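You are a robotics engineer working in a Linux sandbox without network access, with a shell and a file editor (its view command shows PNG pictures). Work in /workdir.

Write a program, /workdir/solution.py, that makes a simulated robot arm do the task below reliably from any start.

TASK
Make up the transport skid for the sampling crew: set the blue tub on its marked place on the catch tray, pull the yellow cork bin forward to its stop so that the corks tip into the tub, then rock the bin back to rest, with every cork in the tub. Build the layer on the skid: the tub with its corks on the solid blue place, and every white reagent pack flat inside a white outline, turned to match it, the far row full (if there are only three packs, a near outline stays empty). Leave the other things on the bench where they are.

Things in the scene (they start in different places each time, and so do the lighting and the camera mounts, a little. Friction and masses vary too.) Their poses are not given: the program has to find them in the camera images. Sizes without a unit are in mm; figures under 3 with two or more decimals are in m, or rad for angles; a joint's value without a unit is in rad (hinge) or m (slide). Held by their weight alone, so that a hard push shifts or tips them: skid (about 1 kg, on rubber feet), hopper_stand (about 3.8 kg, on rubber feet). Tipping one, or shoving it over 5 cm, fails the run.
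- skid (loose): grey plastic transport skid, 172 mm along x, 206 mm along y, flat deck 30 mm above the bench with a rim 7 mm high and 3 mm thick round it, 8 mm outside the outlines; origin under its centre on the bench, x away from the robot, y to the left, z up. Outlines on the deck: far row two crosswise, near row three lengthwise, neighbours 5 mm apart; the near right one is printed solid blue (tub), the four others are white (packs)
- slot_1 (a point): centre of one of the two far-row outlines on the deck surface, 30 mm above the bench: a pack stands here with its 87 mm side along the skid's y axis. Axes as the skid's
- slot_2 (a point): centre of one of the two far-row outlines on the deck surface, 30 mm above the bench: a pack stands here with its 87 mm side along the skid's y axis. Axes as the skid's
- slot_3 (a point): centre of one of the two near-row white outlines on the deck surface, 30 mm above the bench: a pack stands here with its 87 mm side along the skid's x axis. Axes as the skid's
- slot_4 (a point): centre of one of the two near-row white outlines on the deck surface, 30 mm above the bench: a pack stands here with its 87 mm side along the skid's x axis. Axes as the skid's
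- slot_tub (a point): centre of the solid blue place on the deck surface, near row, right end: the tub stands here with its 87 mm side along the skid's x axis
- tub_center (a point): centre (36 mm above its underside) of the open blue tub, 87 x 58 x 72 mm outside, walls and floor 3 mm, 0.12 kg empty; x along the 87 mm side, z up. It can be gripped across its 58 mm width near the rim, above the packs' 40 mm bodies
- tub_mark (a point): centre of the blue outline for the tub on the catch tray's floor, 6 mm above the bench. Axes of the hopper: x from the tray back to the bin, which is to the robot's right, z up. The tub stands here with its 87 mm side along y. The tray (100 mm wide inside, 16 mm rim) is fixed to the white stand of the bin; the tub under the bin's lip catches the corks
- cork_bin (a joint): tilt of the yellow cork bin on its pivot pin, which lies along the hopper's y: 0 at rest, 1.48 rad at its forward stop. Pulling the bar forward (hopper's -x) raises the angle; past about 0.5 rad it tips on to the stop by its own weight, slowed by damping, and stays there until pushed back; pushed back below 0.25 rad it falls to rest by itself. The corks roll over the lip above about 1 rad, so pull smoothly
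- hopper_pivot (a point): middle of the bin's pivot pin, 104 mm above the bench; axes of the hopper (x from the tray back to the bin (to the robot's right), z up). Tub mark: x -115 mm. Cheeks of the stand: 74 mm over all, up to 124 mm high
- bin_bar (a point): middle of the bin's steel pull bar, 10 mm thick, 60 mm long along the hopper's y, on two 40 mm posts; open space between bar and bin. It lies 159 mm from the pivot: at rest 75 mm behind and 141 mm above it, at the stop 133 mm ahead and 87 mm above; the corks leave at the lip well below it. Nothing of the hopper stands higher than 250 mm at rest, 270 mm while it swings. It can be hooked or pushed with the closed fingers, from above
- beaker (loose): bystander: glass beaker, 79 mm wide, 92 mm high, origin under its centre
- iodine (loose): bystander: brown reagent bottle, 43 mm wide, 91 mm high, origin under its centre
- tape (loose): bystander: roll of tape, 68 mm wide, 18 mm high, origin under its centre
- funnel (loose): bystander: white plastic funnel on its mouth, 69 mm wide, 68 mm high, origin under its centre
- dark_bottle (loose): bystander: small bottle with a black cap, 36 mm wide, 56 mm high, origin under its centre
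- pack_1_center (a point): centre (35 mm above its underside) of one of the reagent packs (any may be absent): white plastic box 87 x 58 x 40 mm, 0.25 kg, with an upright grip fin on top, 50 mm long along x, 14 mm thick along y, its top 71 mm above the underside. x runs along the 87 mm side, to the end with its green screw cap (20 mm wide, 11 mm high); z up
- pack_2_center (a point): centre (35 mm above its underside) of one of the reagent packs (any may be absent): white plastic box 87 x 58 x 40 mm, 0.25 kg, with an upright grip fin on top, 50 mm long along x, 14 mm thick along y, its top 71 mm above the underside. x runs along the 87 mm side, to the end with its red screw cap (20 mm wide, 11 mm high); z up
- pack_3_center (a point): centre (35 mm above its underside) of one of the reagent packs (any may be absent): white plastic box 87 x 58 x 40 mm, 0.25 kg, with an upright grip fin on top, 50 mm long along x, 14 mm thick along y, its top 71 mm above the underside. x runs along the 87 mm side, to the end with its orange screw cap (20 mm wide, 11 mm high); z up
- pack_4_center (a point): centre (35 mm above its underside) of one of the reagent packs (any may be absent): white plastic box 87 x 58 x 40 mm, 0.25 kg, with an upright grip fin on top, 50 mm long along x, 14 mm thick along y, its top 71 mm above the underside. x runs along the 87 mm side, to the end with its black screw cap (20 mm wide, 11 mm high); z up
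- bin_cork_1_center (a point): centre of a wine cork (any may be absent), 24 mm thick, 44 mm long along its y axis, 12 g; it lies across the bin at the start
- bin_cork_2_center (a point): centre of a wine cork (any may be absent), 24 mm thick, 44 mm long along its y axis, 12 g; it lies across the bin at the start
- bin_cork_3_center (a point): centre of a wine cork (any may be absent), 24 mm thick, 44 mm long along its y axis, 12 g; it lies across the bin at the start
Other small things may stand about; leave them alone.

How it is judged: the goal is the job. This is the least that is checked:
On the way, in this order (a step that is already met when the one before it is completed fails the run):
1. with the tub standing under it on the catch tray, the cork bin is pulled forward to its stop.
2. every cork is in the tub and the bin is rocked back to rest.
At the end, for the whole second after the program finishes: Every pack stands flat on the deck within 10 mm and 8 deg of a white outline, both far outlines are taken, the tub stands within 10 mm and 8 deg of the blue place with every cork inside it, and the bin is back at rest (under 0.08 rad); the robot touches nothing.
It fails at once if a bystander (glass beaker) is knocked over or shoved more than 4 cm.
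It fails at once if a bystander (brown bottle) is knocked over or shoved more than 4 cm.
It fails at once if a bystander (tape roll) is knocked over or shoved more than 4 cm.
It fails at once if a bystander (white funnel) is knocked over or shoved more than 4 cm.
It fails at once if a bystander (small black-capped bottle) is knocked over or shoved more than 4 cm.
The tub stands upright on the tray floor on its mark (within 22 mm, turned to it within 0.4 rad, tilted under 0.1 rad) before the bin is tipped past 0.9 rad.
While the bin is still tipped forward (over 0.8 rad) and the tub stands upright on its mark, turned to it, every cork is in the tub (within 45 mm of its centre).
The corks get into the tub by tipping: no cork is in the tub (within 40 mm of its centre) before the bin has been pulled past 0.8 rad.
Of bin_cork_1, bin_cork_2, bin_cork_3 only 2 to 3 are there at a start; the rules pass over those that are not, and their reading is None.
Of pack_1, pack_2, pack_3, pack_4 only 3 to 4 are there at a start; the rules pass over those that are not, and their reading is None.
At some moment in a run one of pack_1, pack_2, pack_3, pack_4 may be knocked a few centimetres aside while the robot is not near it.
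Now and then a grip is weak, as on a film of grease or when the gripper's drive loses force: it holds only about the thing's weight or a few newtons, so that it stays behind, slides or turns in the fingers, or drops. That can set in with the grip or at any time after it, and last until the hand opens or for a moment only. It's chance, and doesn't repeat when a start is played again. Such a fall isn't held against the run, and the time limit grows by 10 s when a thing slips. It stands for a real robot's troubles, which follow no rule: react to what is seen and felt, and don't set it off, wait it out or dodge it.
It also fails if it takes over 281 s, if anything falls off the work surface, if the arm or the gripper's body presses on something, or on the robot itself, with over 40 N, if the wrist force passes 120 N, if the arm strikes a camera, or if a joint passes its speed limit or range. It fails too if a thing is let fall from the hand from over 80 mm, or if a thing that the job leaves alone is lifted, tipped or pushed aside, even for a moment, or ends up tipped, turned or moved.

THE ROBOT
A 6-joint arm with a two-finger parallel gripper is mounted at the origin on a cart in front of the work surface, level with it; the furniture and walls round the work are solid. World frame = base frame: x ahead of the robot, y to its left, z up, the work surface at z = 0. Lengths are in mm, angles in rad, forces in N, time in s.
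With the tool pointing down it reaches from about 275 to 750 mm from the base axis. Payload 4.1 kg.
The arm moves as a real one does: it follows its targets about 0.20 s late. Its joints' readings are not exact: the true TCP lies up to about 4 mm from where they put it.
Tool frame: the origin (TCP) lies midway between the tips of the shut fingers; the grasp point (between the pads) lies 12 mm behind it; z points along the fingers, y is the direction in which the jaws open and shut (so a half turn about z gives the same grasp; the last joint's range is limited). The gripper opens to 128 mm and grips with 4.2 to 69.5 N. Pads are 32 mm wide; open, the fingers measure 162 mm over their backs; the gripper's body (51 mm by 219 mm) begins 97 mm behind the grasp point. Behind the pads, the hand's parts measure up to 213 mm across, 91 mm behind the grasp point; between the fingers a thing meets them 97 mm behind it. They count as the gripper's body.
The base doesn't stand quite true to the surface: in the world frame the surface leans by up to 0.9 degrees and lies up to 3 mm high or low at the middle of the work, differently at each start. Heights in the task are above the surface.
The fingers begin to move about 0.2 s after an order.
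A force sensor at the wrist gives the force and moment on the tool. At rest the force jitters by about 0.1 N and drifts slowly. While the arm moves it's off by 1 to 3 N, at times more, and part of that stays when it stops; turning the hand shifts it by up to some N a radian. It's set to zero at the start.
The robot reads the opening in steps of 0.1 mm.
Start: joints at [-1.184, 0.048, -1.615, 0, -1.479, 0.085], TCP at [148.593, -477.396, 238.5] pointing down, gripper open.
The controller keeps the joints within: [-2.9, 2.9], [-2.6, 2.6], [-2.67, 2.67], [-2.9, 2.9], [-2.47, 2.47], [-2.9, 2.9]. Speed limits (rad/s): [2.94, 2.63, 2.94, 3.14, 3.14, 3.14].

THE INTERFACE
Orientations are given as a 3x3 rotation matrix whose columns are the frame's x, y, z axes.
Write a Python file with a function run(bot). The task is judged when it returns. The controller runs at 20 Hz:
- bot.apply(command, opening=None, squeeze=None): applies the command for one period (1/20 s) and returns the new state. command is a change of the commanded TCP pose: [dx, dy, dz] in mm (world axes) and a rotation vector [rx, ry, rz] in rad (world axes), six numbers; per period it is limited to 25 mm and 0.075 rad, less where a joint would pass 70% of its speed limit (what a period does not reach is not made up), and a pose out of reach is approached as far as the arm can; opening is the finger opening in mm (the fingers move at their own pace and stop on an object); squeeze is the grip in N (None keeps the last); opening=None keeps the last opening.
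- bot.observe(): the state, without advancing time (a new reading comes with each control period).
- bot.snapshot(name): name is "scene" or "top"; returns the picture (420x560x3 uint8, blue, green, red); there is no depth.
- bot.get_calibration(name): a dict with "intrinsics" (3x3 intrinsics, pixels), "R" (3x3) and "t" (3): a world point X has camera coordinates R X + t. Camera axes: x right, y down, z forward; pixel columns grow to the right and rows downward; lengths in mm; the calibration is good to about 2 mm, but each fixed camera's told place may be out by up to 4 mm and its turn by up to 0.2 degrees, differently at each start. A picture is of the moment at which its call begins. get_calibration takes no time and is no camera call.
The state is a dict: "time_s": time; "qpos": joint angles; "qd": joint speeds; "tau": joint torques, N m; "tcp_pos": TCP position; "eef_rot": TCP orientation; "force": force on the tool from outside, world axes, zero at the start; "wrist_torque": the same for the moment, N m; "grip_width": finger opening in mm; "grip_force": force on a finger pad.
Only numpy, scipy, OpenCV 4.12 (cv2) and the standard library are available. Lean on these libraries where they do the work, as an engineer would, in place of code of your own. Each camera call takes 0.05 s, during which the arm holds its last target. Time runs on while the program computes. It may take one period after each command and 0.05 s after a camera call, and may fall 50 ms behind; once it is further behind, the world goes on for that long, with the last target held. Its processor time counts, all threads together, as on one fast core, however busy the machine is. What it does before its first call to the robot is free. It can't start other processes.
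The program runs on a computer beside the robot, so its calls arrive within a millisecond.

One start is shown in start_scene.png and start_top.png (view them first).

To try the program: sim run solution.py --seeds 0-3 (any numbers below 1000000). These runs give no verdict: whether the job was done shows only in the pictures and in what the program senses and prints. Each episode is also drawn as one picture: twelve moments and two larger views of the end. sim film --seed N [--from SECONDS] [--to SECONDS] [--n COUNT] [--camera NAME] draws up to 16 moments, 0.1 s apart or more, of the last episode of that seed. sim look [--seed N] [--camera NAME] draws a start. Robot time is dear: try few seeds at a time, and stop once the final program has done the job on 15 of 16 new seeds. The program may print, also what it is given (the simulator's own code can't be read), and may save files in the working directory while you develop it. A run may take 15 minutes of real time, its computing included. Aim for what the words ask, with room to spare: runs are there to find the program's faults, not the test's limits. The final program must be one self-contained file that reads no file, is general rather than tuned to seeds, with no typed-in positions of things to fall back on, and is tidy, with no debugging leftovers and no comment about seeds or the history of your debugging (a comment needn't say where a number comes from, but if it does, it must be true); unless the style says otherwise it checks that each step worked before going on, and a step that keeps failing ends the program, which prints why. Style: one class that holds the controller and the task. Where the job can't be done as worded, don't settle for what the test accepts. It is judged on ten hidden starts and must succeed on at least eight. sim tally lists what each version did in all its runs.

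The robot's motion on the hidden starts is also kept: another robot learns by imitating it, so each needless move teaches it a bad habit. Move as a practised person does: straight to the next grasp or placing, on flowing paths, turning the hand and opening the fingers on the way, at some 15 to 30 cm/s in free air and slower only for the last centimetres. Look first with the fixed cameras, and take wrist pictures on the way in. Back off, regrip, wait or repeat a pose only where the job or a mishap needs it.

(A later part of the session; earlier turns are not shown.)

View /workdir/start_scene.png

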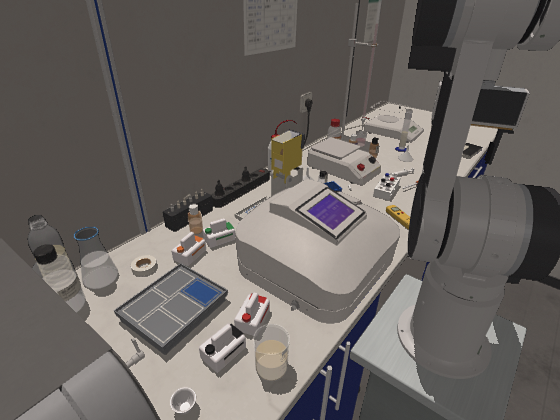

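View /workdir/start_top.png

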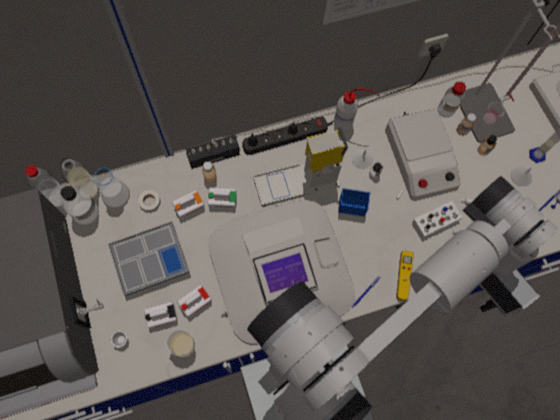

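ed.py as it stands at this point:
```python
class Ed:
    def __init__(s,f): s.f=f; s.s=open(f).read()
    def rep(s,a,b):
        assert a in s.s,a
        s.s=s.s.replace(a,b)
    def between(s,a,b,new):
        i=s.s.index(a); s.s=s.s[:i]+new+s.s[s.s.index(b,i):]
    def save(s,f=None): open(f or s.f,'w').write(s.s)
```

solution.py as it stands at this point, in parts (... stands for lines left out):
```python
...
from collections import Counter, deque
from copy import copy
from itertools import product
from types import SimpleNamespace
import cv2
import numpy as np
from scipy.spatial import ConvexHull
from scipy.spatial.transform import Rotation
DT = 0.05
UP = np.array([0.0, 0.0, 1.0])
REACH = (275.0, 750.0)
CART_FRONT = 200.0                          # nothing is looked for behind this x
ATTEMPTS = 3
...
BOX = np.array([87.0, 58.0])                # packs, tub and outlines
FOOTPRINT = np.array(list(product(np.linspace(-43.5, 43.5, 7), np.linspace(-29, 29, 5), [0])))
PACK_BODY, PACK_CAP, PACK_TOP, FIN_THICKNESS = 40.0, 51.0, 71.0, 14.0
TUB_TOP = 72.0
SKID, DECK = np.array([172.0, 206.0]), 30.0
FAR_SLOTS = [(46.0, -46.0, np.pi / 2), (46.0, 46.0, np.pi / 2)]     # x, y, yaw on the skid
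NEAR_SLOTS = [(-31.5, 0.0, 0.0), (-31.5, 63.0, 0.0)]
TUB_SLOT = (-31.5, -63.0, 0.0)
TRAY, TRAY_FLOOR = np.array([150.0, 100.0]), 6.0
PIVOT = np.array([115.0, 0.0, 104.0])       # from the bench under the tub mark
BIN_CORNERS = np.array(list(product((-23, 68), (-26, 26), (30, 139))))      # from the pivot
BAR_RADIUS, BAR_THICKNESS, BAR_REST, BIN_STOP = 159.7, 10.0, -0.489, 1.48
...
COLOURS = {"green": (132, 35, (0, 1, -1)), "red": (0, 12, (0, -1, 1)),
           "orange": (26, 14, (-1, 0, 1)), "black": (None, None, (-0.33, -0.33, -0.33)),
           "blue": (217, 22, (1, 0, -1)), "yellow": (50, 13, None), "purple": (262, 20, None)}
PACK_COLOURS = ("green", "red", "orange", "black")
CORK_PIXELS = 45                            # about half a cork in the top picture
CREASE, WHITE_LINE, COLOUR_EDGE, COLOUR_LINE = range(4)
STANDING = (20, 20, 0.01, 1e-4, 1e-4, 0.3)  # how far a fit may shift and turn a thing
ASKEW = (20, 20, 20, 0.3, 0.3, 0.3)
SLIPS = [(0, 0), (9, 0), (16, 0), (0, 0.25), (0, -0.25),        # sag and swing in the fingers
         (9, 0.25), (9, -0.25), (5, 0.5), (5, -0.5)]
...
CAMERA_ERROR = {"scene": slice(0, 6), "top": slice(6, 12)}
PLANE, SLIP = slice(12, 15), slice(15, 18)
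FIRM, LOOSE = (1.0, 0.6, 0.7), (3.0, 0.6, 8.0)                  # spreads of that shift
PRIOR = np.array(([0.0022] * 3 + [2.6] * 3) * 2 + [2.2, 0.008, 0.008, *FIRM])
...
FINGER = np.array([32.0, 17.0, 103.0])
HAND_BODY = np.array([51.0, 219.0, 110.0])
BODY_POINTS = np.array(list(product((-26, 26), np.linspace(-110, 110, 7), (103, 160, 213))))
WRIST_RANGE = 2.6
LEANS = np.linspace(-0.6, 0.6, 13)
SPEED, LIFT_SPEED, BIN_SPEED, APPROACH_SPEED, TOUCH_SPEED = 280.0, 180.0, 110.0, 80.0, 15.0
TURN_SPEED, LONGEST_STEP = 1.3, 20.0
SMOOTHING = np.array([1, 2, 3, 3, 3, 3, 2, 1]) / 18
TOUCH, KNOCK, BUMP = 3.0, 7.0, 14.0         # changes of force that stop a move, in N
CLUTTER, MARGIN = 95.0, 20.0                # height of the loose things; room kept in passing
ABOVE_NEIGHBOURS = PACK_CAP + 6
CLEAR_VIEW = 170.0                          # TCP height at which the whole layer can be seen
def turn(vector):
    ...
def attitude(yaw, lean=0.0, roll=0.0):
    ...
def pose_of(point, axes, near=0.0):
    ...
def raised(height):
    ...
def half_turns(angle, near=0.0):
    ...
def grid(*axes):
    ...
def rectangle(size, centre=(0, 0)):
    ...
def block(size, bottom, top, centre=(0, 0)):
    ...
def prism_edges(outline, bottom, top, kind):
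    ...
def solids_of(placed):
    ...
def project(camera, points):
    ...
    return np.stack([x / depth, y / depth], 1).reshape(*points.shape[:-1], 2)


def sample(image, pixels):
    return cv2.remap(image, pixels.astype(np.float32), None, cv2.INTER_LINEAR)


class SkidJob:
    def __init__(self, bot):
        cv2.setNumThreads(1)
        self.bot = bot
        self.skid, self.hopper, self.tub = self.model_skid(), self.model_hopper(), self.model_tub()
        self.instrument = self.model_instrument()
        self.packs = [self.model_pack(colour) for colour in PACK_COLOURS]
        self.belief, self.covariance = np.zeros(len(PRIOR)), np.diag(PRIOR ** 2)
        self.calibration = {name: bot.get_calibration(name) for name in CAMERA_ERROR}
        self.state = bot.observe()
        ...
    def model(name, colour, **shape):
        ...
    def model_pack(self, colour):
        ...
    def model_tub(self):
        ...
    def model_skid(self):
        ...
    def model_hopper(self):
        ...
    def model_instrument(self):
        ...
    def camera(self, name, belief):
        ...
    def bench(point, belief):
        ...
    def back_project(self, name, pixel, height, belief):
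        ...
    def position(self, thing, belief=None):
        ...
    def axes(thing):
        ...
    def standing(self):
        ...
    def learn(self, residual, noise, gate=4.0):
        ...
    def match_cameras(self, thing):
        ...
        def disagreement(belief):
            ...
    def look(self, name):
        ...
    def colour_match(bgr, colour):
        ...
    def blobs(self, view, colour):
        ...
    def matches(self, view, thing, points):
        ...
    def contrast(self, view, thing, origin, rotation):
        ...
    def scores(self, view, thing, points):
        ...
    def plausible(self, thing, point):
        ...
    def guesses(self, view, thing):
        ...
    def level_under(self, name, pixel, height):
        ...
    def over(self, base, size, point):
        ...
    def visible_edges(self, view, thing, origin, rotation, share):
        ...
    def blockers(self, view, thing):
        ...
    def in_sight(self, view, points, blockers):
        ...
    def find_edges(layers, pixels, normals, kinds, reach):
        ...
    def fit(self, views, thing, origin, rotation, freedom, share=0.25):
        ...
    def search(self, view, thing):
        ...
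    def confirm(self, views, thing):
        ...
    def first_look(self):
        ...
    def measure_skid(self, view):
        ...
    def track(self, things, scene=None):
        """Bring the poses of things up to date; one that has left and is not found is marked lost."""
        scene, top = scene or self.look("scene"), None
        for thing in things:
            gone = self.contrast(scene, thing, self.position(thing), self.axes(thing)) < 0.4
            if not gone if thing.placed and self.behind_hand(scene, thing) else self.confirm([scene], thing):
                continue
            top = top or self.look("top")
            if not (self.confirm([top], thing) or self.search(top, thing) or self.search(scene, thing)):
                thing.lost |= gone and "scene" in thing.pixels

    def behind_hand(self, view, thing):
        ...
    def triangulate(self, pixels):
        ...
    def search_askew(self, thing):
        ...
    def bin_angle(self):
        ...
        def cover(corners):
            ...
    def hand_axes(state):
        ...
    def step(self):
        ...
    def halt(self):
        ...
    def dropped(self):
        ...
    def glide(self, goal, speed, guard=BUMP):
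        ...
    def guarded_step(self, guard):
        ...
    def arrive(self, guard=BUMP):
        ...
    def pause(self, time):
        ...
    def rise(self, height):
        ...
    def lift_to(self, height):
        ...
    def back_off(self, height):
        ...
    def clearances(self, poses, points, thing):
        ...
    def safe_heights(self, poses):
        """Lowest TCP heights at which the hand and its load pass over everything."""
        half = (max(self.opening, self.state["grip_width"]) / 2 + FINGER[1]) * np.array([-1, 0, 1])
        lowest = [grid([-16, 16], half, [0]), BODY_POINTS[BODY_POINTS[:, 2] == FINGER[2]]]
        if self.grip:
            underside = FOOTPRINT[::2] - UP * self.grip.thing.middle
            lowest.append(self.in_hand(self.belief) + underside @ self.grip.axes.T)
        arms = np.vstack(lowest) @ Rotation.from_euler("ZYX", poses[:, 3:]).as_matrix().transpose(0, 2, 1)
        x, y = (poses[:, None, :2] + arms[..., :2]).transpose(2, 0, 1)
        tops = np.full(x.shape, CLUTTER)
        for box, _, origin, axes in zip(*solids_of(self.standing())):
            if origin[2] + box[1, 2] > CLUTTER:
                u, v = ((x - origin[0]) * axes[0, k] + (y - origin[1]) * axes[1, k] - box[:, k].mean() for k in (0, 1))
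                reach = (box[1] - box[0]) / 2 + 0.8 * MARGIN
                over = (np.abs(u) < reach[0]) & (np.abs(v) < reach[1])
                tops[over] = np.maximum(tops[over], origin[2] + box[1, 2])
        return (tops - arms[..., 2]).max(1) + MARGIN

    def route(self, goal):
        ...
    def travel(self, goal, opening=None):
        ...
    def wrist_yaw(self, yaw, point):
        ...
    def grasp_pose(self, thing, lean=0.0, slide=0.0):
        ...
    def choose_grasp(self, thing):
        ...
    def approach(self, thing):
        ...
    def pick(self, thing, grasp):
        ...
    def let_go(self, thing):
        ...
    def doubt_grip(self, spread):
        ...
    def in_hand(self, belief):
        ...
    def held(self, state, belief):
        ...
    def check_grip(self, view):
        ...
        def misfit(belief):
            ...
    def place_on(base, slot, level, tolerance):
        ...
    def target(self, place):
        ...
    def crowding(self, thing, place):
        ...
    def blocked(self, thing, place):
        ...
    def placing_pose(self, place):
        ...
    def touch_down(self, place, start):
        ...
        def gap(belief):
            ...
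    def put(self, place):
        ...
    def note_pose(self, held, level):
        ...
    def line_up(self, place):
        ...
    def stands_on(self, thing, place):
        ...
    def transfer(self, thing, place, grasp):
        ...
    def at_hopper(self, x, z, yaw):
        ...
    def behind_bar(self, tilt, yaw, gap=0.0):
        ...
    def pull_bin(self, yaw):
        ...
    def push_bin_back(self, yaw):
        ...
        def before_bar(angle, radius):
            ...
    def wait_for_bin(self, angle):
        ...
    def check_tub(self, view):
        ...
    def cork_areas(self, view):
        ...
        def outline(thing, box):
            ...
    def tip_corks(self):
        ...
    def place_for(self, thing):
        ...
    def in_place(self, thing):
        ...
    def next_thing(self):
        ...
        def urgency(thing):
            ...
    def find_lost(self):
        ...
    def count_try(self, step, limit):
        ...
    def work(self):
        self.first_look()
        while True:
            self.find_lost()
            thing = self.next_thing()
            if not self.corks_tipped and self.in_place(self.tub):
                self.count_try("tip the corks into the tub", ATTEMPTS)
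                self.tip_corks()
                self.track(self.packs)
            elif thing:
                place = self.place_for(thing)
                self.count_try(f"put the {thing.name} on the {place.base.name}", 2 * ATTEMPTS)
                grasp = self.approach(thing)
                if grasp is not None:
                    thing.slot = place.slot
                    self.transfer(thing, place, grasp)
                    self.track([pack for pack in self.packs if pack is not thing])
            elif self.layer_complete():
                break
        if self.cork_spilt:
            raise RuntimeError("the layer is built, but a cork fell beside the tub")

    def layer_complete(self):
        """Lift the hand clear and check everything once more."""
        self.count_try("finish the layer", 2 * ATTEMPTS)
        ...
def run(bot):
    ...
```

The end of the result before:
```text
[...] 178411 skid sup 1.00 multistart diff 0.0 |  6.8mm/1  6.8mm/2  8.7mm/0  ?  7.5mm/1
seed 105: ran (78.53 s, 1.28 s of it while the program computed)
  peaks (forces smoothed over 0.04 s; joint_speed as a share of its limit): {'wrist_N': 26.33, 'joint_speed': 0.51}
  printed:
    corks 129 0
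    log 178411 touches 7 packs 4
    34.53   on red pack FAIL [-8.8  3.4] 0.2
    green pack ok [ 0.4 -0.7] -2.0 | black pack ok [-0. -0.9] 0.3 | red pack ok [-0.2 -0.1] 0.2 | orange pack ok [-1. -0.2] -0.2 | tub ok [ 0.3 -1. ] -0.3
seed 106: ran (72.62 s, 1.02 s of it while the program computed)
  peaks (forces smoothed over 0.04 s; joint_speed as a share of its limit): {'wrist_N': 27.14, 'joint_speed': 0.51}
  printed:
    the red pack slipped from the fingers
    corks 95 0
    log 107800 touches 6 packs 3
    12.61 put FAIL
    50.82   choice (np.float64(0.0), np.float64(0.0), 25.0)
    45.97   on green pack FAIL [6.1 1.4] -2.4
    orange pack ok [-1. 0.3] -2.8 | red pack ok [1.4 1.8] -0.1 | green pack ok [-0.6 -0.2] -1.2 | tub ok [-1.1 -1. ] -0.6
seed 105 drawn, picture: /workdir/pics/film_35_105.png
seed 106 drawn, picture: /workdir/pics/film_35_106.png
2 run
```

```bash
cd /workdir; python3 - <<'E'
import cv2,numpy as np,pickle
R=[]
for s,k in ((105,'178411'),(106,'107800')):
    g=cv2.imread('pics/film_35_%d.png'%s)[675:]
    L,S,V,C=pickle.load(open('logs/%s.pkl'%k,'rb')); tb=[float(l.split()[0]) for l in L if 'check_tub' in l]
    im=min((v for v in V if v[0]=='top'),key=lambda v:abs(v[1]['time_s']-tb[1]))[2]
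    R.append(np.hstack([cv2.resize(g[120:330,100:400],None,fx=3.5,fy=3.5,interpolation=cv2.INTER_CUBIC),cv2.resize(im[140:215,240:315],(735,735),interpolation=cv2.INTER_CUBIC)]))
cv2.imwrite('pics/m0.png',np.vstack(R))
E
awk '$1>40&&$1<62' logs/107800.txt | grep -E "green|touch|put"
```

View /workdir/pics/m0.png

```text
43.96    fit ['scene'] green pack [533.1 311.3  32.7] yaw -1.8 tilt 0.0 sup 0.82 con 0.99
43.96   on green pack ok [ 1.7 -1.7] -0.9
45.97    fit ['scene'] green pack [537.5 314.3  32.7] yaw -3.4 tilt 0.0 sup 0.83 con 0.96
45.97   on green pack FAIL [6.1 1.4] -2.4
48.97    fit ['scene'] green pack [537.2 314.3  32.6] yaw -3.4 tilt 0.0 sup 0.84 con 0.97
48.97   on green pack FAIL [6.1 1.4] -2.4
50.62  touch True err [ 0.1  0.  -0. ]
50.77 put True
50.82    fit ['scene'] green pack [537.3 314.3  32.6] yaw -3.3 tilt 0.0 sup 0.83 con 0.96
50.82   on green pack FAIL [6.  1.4] -2.4
52.57   on green pack FAIL [6.  1.4] -2.4
53.62   on green pack FAIL [6.  1.4] -2.4
53.77 pick green pack True [537.3 314.5  81.3] [-3.3  0.   0. ] w 13.9 [-1.6 -1.   7. ] clear 68
55.02    fit ['scene'] green pack [532.2 312.6 113.3] yaw -1.2 tilt 0.1 sup 0.88 con 1.00
56.67  touch True err [ 0.2 -0.3 -0. ]
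56.82 put True
56.87   on green pack ok [ 0.2 -0.3] 0.0
58.07    fit ['scene'] green pack [530.6 312.6  32.6] yaw -2.1 tilt 0.0 sup 0.78 con 1.00
58.07   on green pack ok [-0.6 -0.2] -1.2
```

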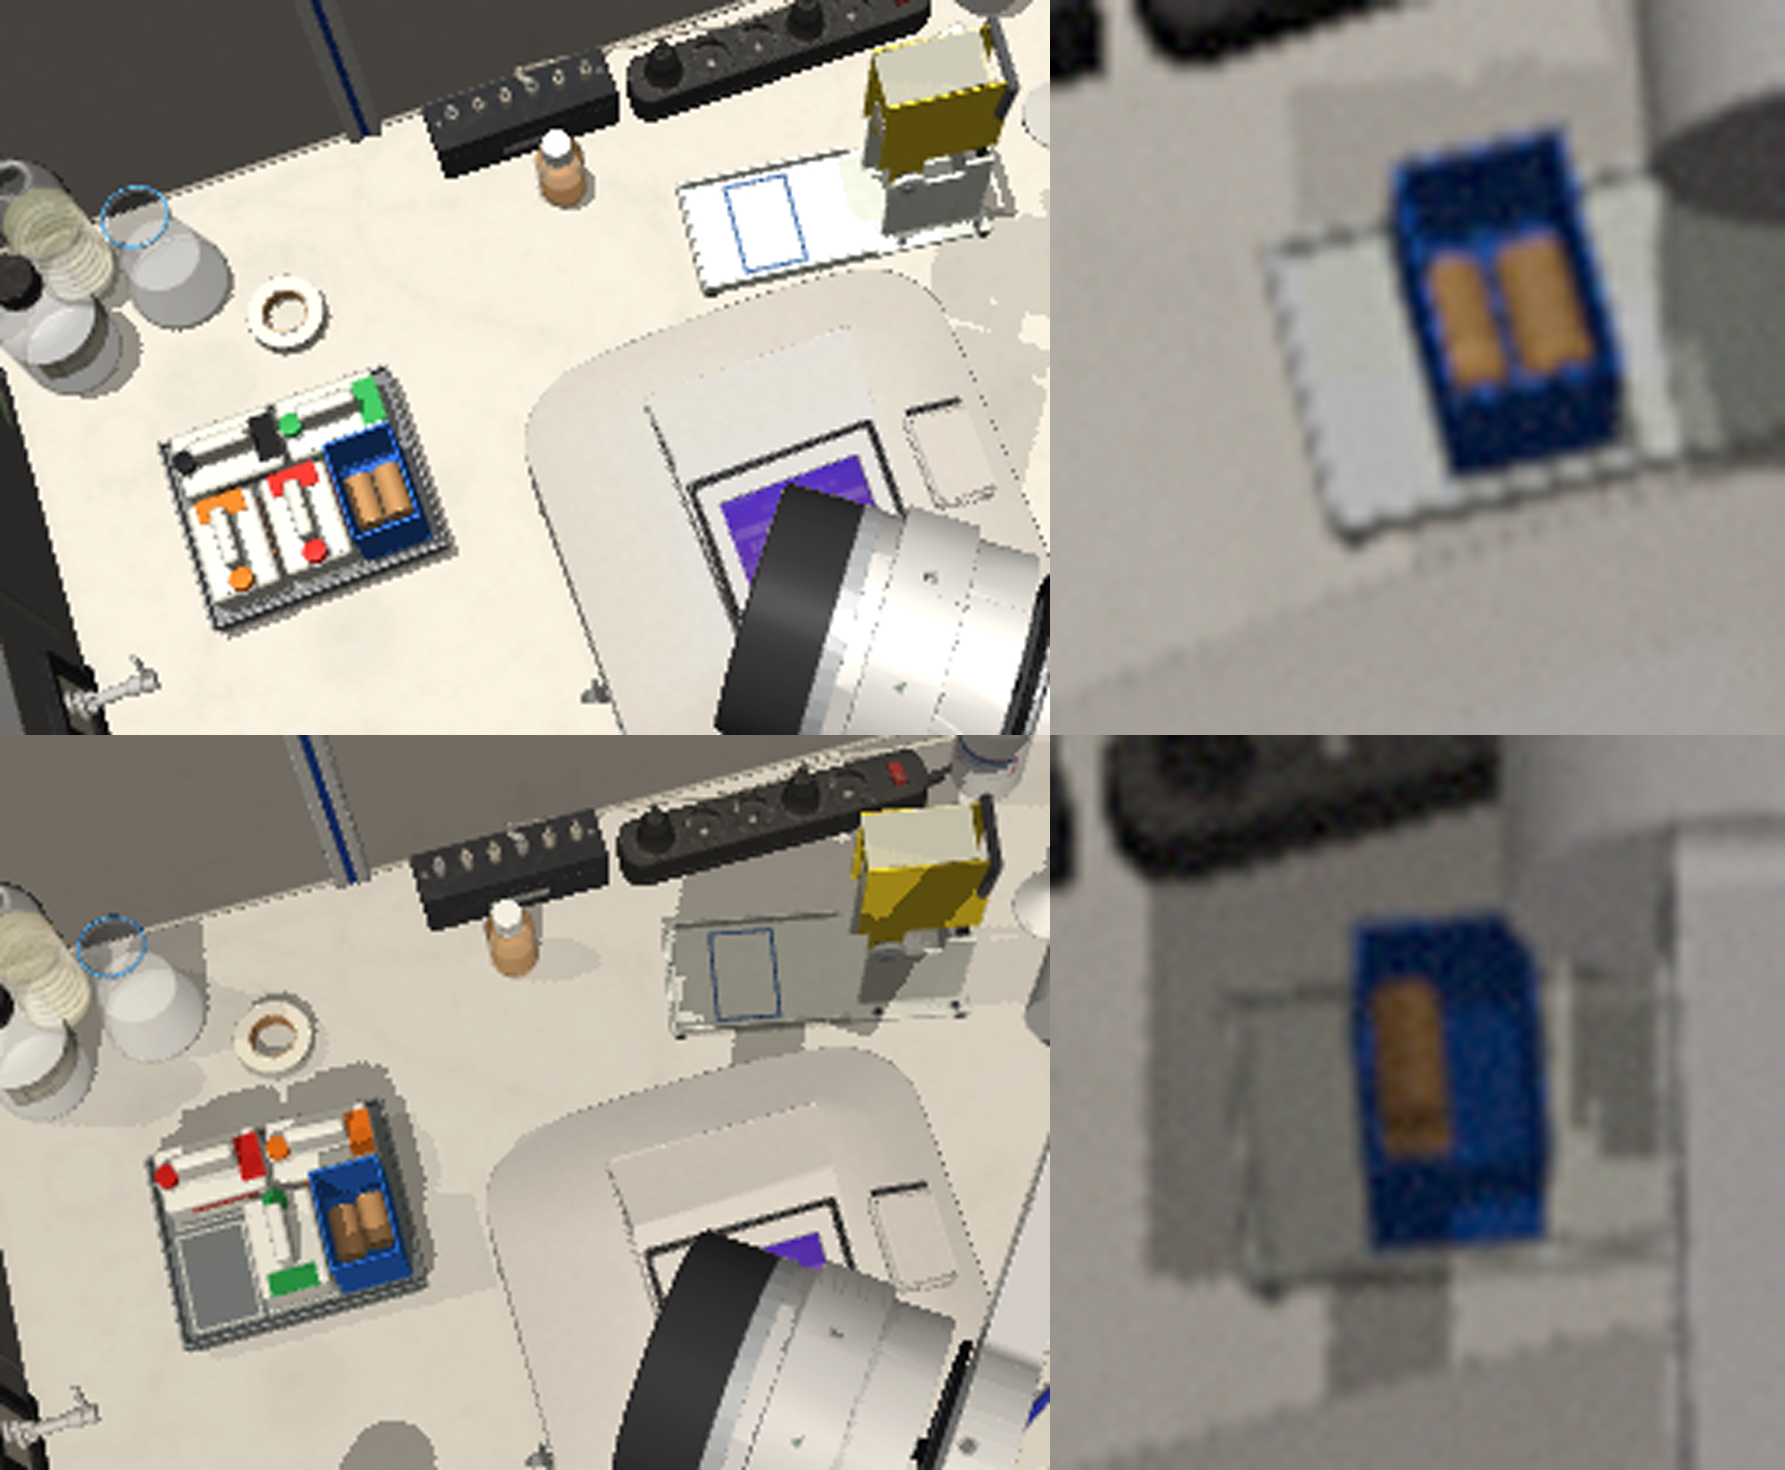

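```bash
cd /workdir; python3 - <<'E'
from ed import Ed
e=Ed('solution.py')
e.rep('''            raise RuntimeError("the layer is built, but a cork fell beside the tub")
''','''            raise RuntimeError("the layer is built, but a cork fell beside the tub")
        worst = max(np.linalg.norm(self.position(thing) - self.target(self.place_for(thing))[0])
                    for thing in self.packs + [self.tub])
        print(f"done: {len(self.packs)} packs and the tub stand within {worst:.1f} mm of their places")
''')
e.rep('''            if not gone if thing.placed and self.behind_hand(scene, thing) else self.confirm([scene], thing):
                continue
''','''            if thing.placed and self.behind_hand(scene, thing):
                if not gone:
                    continue
            elif self.confirm([scene], thing):
                continue
''')
e.rep('''                grasp = self.approach(thing)
''','''                if thing.placed and thing is not self.tub:
                    print(f"the {thing.name} is off its outline")
                grasp = self.approach(thing)
''')
e.rep('''                u, v = ((x - origin[0]) * axes[0, k] + (y - origin[1]) * axes[1, k] - box[:, k].mean() for k in (0, 1))''','''                u, v = ((x - origin[0]) * axes[0, k] + (y - origin[1]) * axes[1, k] - box[:, k].mean()
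                        for k in (0, 1))''')
e.rep("class SkidJob:\n",'class SkidJob:\n    """Perception, arm controller and task."""\n\n')
e.save()
E
sed -n '136,232p;/def triangulate/,/def bin_angle/p;/def pick(/,/def check_grip/p' solution.py; awk 'length>118' solution.py; for w in $(grep -oE "\b[A-Z_]{3,}\b|def [a-z_]+" solution.py | sed 's/def //' | sort -u); do [ $(grep -cw $w solution.py) -lt 2 ] && echo unused $w; done; time sim run solution.py --seeds 200-207
```

```text

def project(camera, points):
    x, y, depth = camera.matrix @ (points.reshape(-1, 3).T - camera.centre[:, None])
    return np.stack([x / depth, y / depth], 1).reshape(*points.shape[:-1], 2)


def sample(image, pixels):
    return cv2.remap(image, pixels.astype(np.float32), None, cv2.INTER_LINEAR)


class SkidJob:
    """Perception, arm controller and task."""

    def __init__(self, bot):
        cv2.setNumThreads(1)
        self.bot = bot
        self.skid, self.hopper, self.tub = self.model_skid(), self.model_hopper(), self.model_tub()
        self.instrument = self.model_instrument()
        self.packs = [self.model_pack(colour) for colour in PACK_COLOURS]
        self.belief, self.covariance = np.zeros(len(PRIOR)), np.diag(PRIOR ** 2)
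        self.calibration = {name: bot.get_calibration(name) for name in CAMERA_ERROR}
        self.state = bot.observe()
        self.grip, self.height_doubt = None, 10.0
        self.corks_tipped = self.cork_spilt = False
        self.tries = Counter()
        self.sent = pose_of(self.state["tcp_pos"], self.hand_axes(self.state))
        self.lead = self.sent.copy()
        self.recent = deque([self.lead] * len(SMOOTHING), maxlen=len(SMOOTHING))
        self.forces = deque([self.state["force"]], maxlen=13)
        self.opening, self.squeeze = self.state["grip_width"], None

    # ---------------------------------------------------------------- models

    @staticmethod
    def model(name, colour, **shape):
        """A thing, with its origin on its underside.

        Shape: `edges` are fitted; `solids` are boxes that hide and obstruct, `oversize` larger
        than what surely hides; `on` and `off` are points that do and do not show its colour;
        `anchor` is the middle of its spot of colour, tried at `yaws` and within `spread`;
        `certain` is the share of its edges that a good fit finds.
        Grip: `width` between the jaws, which are turned by `jaws_yaw`, with the finger `tips`
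        at that height and one of `slides` off its centre.
        Pose: `pixels` of its point at height `middle` in each camera, which stay true as the
        calibration improves, and the `level` it stands on.
        """
        return SimpleNamespace(name=name, colour=colour, movable="width" in shape, pixels={}, yaw=0.0,
                               tilt=(0.0, 0.0), level=0.0, slot=None, placed=False, lost=False,
                               **{"oversize": 1.5, **shape})

    def model_pack(self, colour):
        around = np.linspace(0, 2 * np.pi, 20, endpoint=False)
        cap = 9 * np.c_[np.cos(around), np.sin(around)] + (33.7, 0)
        body = prism_edges(rectangle(BOX - 2.7), 1.1, PACK_BODY - 3.2, CREASE)     # its corners are rounded
        stripes = prism_edges(rectangle((50, BOX[1])), 30, 30, COLOUR_LINE)
        edges = [body[(body[:, 0] > -25) | (body[:, 2] < 36)],      # not beside the colour patch
                 stripes[stripes[:, 3] != 0],
                 prism_edges(rectangle((48, 11.5)), PACK_BODY, PACK_TOP - 1.5, CREASE),
                 prism_edges(cap, 44.2, PACK_CAP + 0.4, COLOUR_EDGE),
                 prism_edges(rectangle((19, 39), (-34.1, 0)), 41.5, 41.5, COLOUR_EDGE)]
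        return self.model(
            colour + " pack", colour, edges=np.vstack(edges), middle=42.0, anchor=(33, 0, 48),
            solids=[block(BOX, 0, PACK_BODY), block((50, FIN_THICKNESS), 0, PACK_TOP),
                    block((17, 17), 0, PACK_CAP, (33, 0))],
            on=np.r_[grid([30, 37], [-4, 0, 4], [50]), grid([-36], [-13, -8, -3, 3, 8, 13], [41])],
            off=np.r_[grid([-15, 0, 15, 34], [-21, 21], [40]), grid([-12, 0, 12], [0], [70])],
            yaws=np.arange(-np.pi, np.pi, np.pi / 24), spread=[-3, 0, 3],
            certain=0.68, jaws_yaw=0.0, width=FIN_THICKNESS, tips=48.0, squeeze=45.0,
            slides=np.array([-4.0, 0.0, 4.0]))

    def model_tub(self):
        return self.model(
            "tub", "blue", edges=prism_edges(rectangle(BOX), 0, TUB_TOP, COLOUR_EDGE),
            middle=36.0, anchor=(0, 0, 36), solids=[block(BOX, 0, TUB_TOP)],
            on=grid([-39, -13, 13, 39], [-25, 25], [4, 36, 68]), off=np.empty((0, 3)),
            yaws=np.arange(0, np.pi, np.pi / 24), spread=[-4, 0, 4],
            certain=0.93, jaws_yaw=np.pi / 2, width=BOX[0], tips=54.0, squeeze=35.0,
            slides=np.linspace(-20, 20, 11))

    def model_skid(self):
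        slots = FAR_SLOTS + NEAR_SLOTS
        edges = np.vstack([prism_edges(rectangle((BOX[::-1] if yaw else BOX) - 3, (x, y)),
                                       DECK, DECK, WHITE_LINE) for x, y, yaw in slots])
        lines, centres = edges[::3, :3], edges[::3, 12:15]
        return self.model(
            "skid", "blue", edges=edges, middle=DECK, anchor=(*TUB_SLOT[:2], DECK),
            solids=[block(SKID, 0, DECK)], on=lines, off=(lines + centres) / 2,
            yaws=np.arange(-0.8, 0.8, 0.02), spread=[-3, 0, 3], certain=0.7)

    def model_hopper(self):
        """The hopper, with its origin under the tub mark."""
        edges = prism_edges(rectangle(BOX[::-1] - 2), TRAY_FLOOR, TRAY_FLOOR, COLOUR_LINE)
        line = edges[::3, :3]
        return self.model(
            "hopper", "blue", edges=edges, middle=TRAY_FLOOR, anchor=(137, -22, 195),
            solids=[block((108, 72), 0, 250, (142, 0))], on=line, off=line * (0.7, 0.7, 1),
            yaws=np.arange(-0.5, 0.51, 0.0625) - np.pi / 2, spread=np.arange(-24, 25, 4), certain=0.8)
    def triangulate(self, pixels):
        """The point nearest to the rays of both cameras' pixels, and how far it is from them."""
        rows, sides = [], []
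        for name, pixel in pixels.items():
            camera = self.camera(name, self.belief)
            ray = np.linalg.solve(camera.matrix, [*pixel, 1.0])
            rows.append(np.eye(3) - np.outer(ray, ray) / (ray @ ray))
            sides.append(rows[-1] @ camera.centre)
        point, miss = np.linalg.lstsq(np.vstack(rows), np.concatenate(sides), rcond=None)[:2]
        return point, np.sqrt(miss.sum())

    def search_askew(self, thing):
        """Look with both cameras for a thing that may have landed tilted, on top of something."""
        views = [self.look("top"), self.look("scene")]
        tilts = np.linspace(-0.6, 0.6, 7)
        angles = grid(thing.yaws[::2], tilts, tilts)
        rotations = Rotation.from_euler("ZYX", angles).as_matrix()
        points = (np.r_[thing.on, thing.off] - thing.anchor) @ rotations.transpose(0, 2, 1)
        spots = [[pixel for pixel in self.blobs(view, thing.colour)
                  if self.plausible(thing, self.back_project(view.name, pixel, 90, self.belief))] for view in views]
        guesses = []
        for top, scene in product(*spots):
            anchor, miss = self.triangulate({"top": top, "scene": scene})
            if miss < 10 and 20 < anchor[2] < 250:
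                scores = sum(self.scores(view, thing, anchor + points) for view in views) + rotations[:, 2, 2] / 2
                guesses += [(scores[i], anchor - rotations[i] @ thing.anchor, rotations[i])
                            for i in np.argsort(-scores)[:12]]
        guesses.sort(key=lambda guess: -guess[0])
        fits = [self.fit(views, thing, origin, rotation, ASKEW) for _, origin, rotation in guesses[:24]]
        fits = [self.fit(views, thing, fit.origin, fit.rotation, ASKEW) for fit in fits if fit]
        best = max(filter(None, fits), key=lambda fit: fit.score, default=None)
        if not best or best.score < thing.certain + 0.25:
            return any(self.search(view, thing) for view in views)
        thing.pixels, thing.lost = best.pixels, False
        thing.yaw, *thing.tilt = pose_of(best.origin, best.rotation)[3:]
        thing.level = best.middle[2] - self.bench(best.middle, self.belief) - thing.middle
        level = min((0.0, DECK), key=lambda level: abs(level - thing.level))
        if np.hypot(*thing.tilt) < 0.06 and abs(level - thing.level) < 4:
            thing.tilt, thing.level = (0.0, 0.0), level
        return True

    def bin_angle(self):
    def pick(self, thing, grasp):
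        """Go down to the grasp pose and grip; False if the fingers do not close on the thing."""
        if not (self.glide(grasp + raised(32), 1.5 * APPROACH_SPEED) and self.glide(grasp, APPROACH_SPEED, KNOCK)
                and self.arrive(KNOCK)):
            self.back_off(2)
            if self.lead[2] > grasp[2] + 12:
                return False
        self.opening, self.squeeze = 0.0, thing.squeeze
        self.pause(0.2)
        self.track([pack for pack in self.packs if pack.placed and pack is not thing])
        self.pause(0.1)
        for _ in range(15):
            width = self.state["grip_width"]
            self.step()
            if abs(width - self.state["grip_width"]) < 0.15:
                break
        if abs(self.state["grip_width"] - thing.width) > 3:
            self.let_go(thing)
            return False
        self.grip = SimpleNamespace(thing=thing, state=self.state, axes=attitude(*grasp[3:]).T @ self.axes(thing))
        self.belief[SLIP] = 0
        self.doubt_grip(FIRM)
        return True

    def let_go(self, thing):
        self.grip, self.opening = None, max(thing.width, self.state["grip_width"]) + 9
        self.pause(0.15)

    def doubt_grip(self, spread):
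        """Allow the thing to lie this far from where it is believed to be in the hand."""
        self.covariance[SLIP, :] = self.covariance[:, SLIP] = 0
        self.covariance[SLIP, SLIP] = np.diag(np.square(spread))

    def in_hand(self, belief):
        """The held thing's middle in the hand's axes; the jaws have centred it."""
        offset = (self.position(self.grip.thing, belief) + self.axes(self.grip.thing)[:, 2] * self.grip.thing.middle
                  - self.grip.state["tcp_pos"])
        return offset @ self.hand_axes(self.grip.state) * (1, 0, 1) + belief[SLIP]

    def held(self, state, belief):
        """Middle, origin and axes of the held thing."""
        hand = self.hand_axes(state)
        middle, axes = state["tcp_pos"] + hand @ self.in_hand(belief), hand @ self.grip.axes
        return SimpleNamespace(middle=middle, origin=middle - axes[:, 2] * self.grip.thing.middle, axes=axes)

    def check_grip(self, view):
                scores = self.scores(view, thing, anchor + points) + 0.1 * bool(thing.pixels) * np.cos(yaws - thing.yaw)
unused BGR
unused CC_STAT_AREA
unused INTER_LINEAR
unused __init__
unused run
seed 200: ran (49.54 s, 1.04 s of it while the program computed)
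  peaks (forces smoothed over 0.04 s; joint_speed as a share of its limit): {'wrist_N': 25.92, 'joint_speed': 0.38}
  printed:
    done: 3 packs and the tub stand within 2.8 mm of their places
seed 201: ran (56.86 s, 0.51 s of it while the program computed)
  peaks (forces smoothed over 0.04 s; joint_speed as a share of its limit): {'wrist_N': 25.41, 'joint_speed': 0.54}
  printed:
    done: 4 packs and the tub stand within 2.1 mm of their places
seed 202: ran (60.6 s, 0.85 s of it while the program computed)
  peaks (forces smoothed over 0.04 s; joint_speed as a share of its limit): {'wrist_N': 26.82, 'joint_speed': 0.4}
  printed:
    the black pack slipped from the fingers
    the red pack is off its outline
    done: 3 packs and the tub stand within 4.6 mm of their places
seed 203: ran (58.69 s, 1.39 s of it while the program computed)
  peaks (forces smoothed over 0.04 s; joint_speed as a share of its limit): {'wrist_N': 26.23, 'joint_speed': 0.46}
  printed:
    the black pack is off its outline
    done: 3 packs and the tub stand within 1.4 mm of their places
seed 204: ran (57.08 s, 0.78 s of it while the program computed)
  peaks (forces smoothed over 0.04 s; joint_speed as a share of its limit): {'wrist_N': 28.54, 'joint_speed': 0.49}
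  printed:
    the green pack is off its outline
    done: 3 packs and the tub stand within 3.7 mm of their places
seed 205: ran (55.68 s, 0.33 s of it while the program computed)
  peaks (forces smoothed over 0.04 s; joint_speed as a share of its limit): {'wrist_N': 27.13, 'joint_speed': 0.41}
  printed:
    the green pack is off its outline
    done: 3 packs and the tub stand within 3.4 mm of their places
seed 206: ran (58.38 s, 0.62 s of it while the program computed)
  peaks (forces smoothed over 0.04 s; joint_speed as a share of its limit): {'wrist_N': 26.6, 'joint_speed': 0.41}
  printed:
    the black pack is off its outline
    the black pack slipped from the fingers
    done: 3 packs and the tub stand within 2.1 mm of their places
seed 207: ran (64.71 s, 0.96 s of it while the program computed)
  peaks (forces smoothed over 0.04 s; joint_speed as a share of its limit): {'wrist_N': 27.14, 'joint_speed': 0.54}
  printed:
    the orange pack is off its outline
    done: 4 packs and the tub stand within 2.2 mm of their places
seed 200 drawn, picture: /workdir/pics/film_43_200.png
seed 201 drawn, picture: /workdir/pics/film_43_201.png
seed 202 drawn, picture: /workdir/pics/film_43_202.png
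seed 203 drawn, picture: /workdir/pics/film_43_203.png
seed 204 drawn, picture: /workdir/pics/film_43_204.png
seed 205 drawn, picture: /workdir/pics/film_43_205.png
seed 206 drawn, picture: /workdir/pics/film_43_206.png
seed 207 drawn, picture: /workdir/pics/film_43_207.png
8 run

real	6m5.325s
user	0m0.029s
sys	0m0.019s
```

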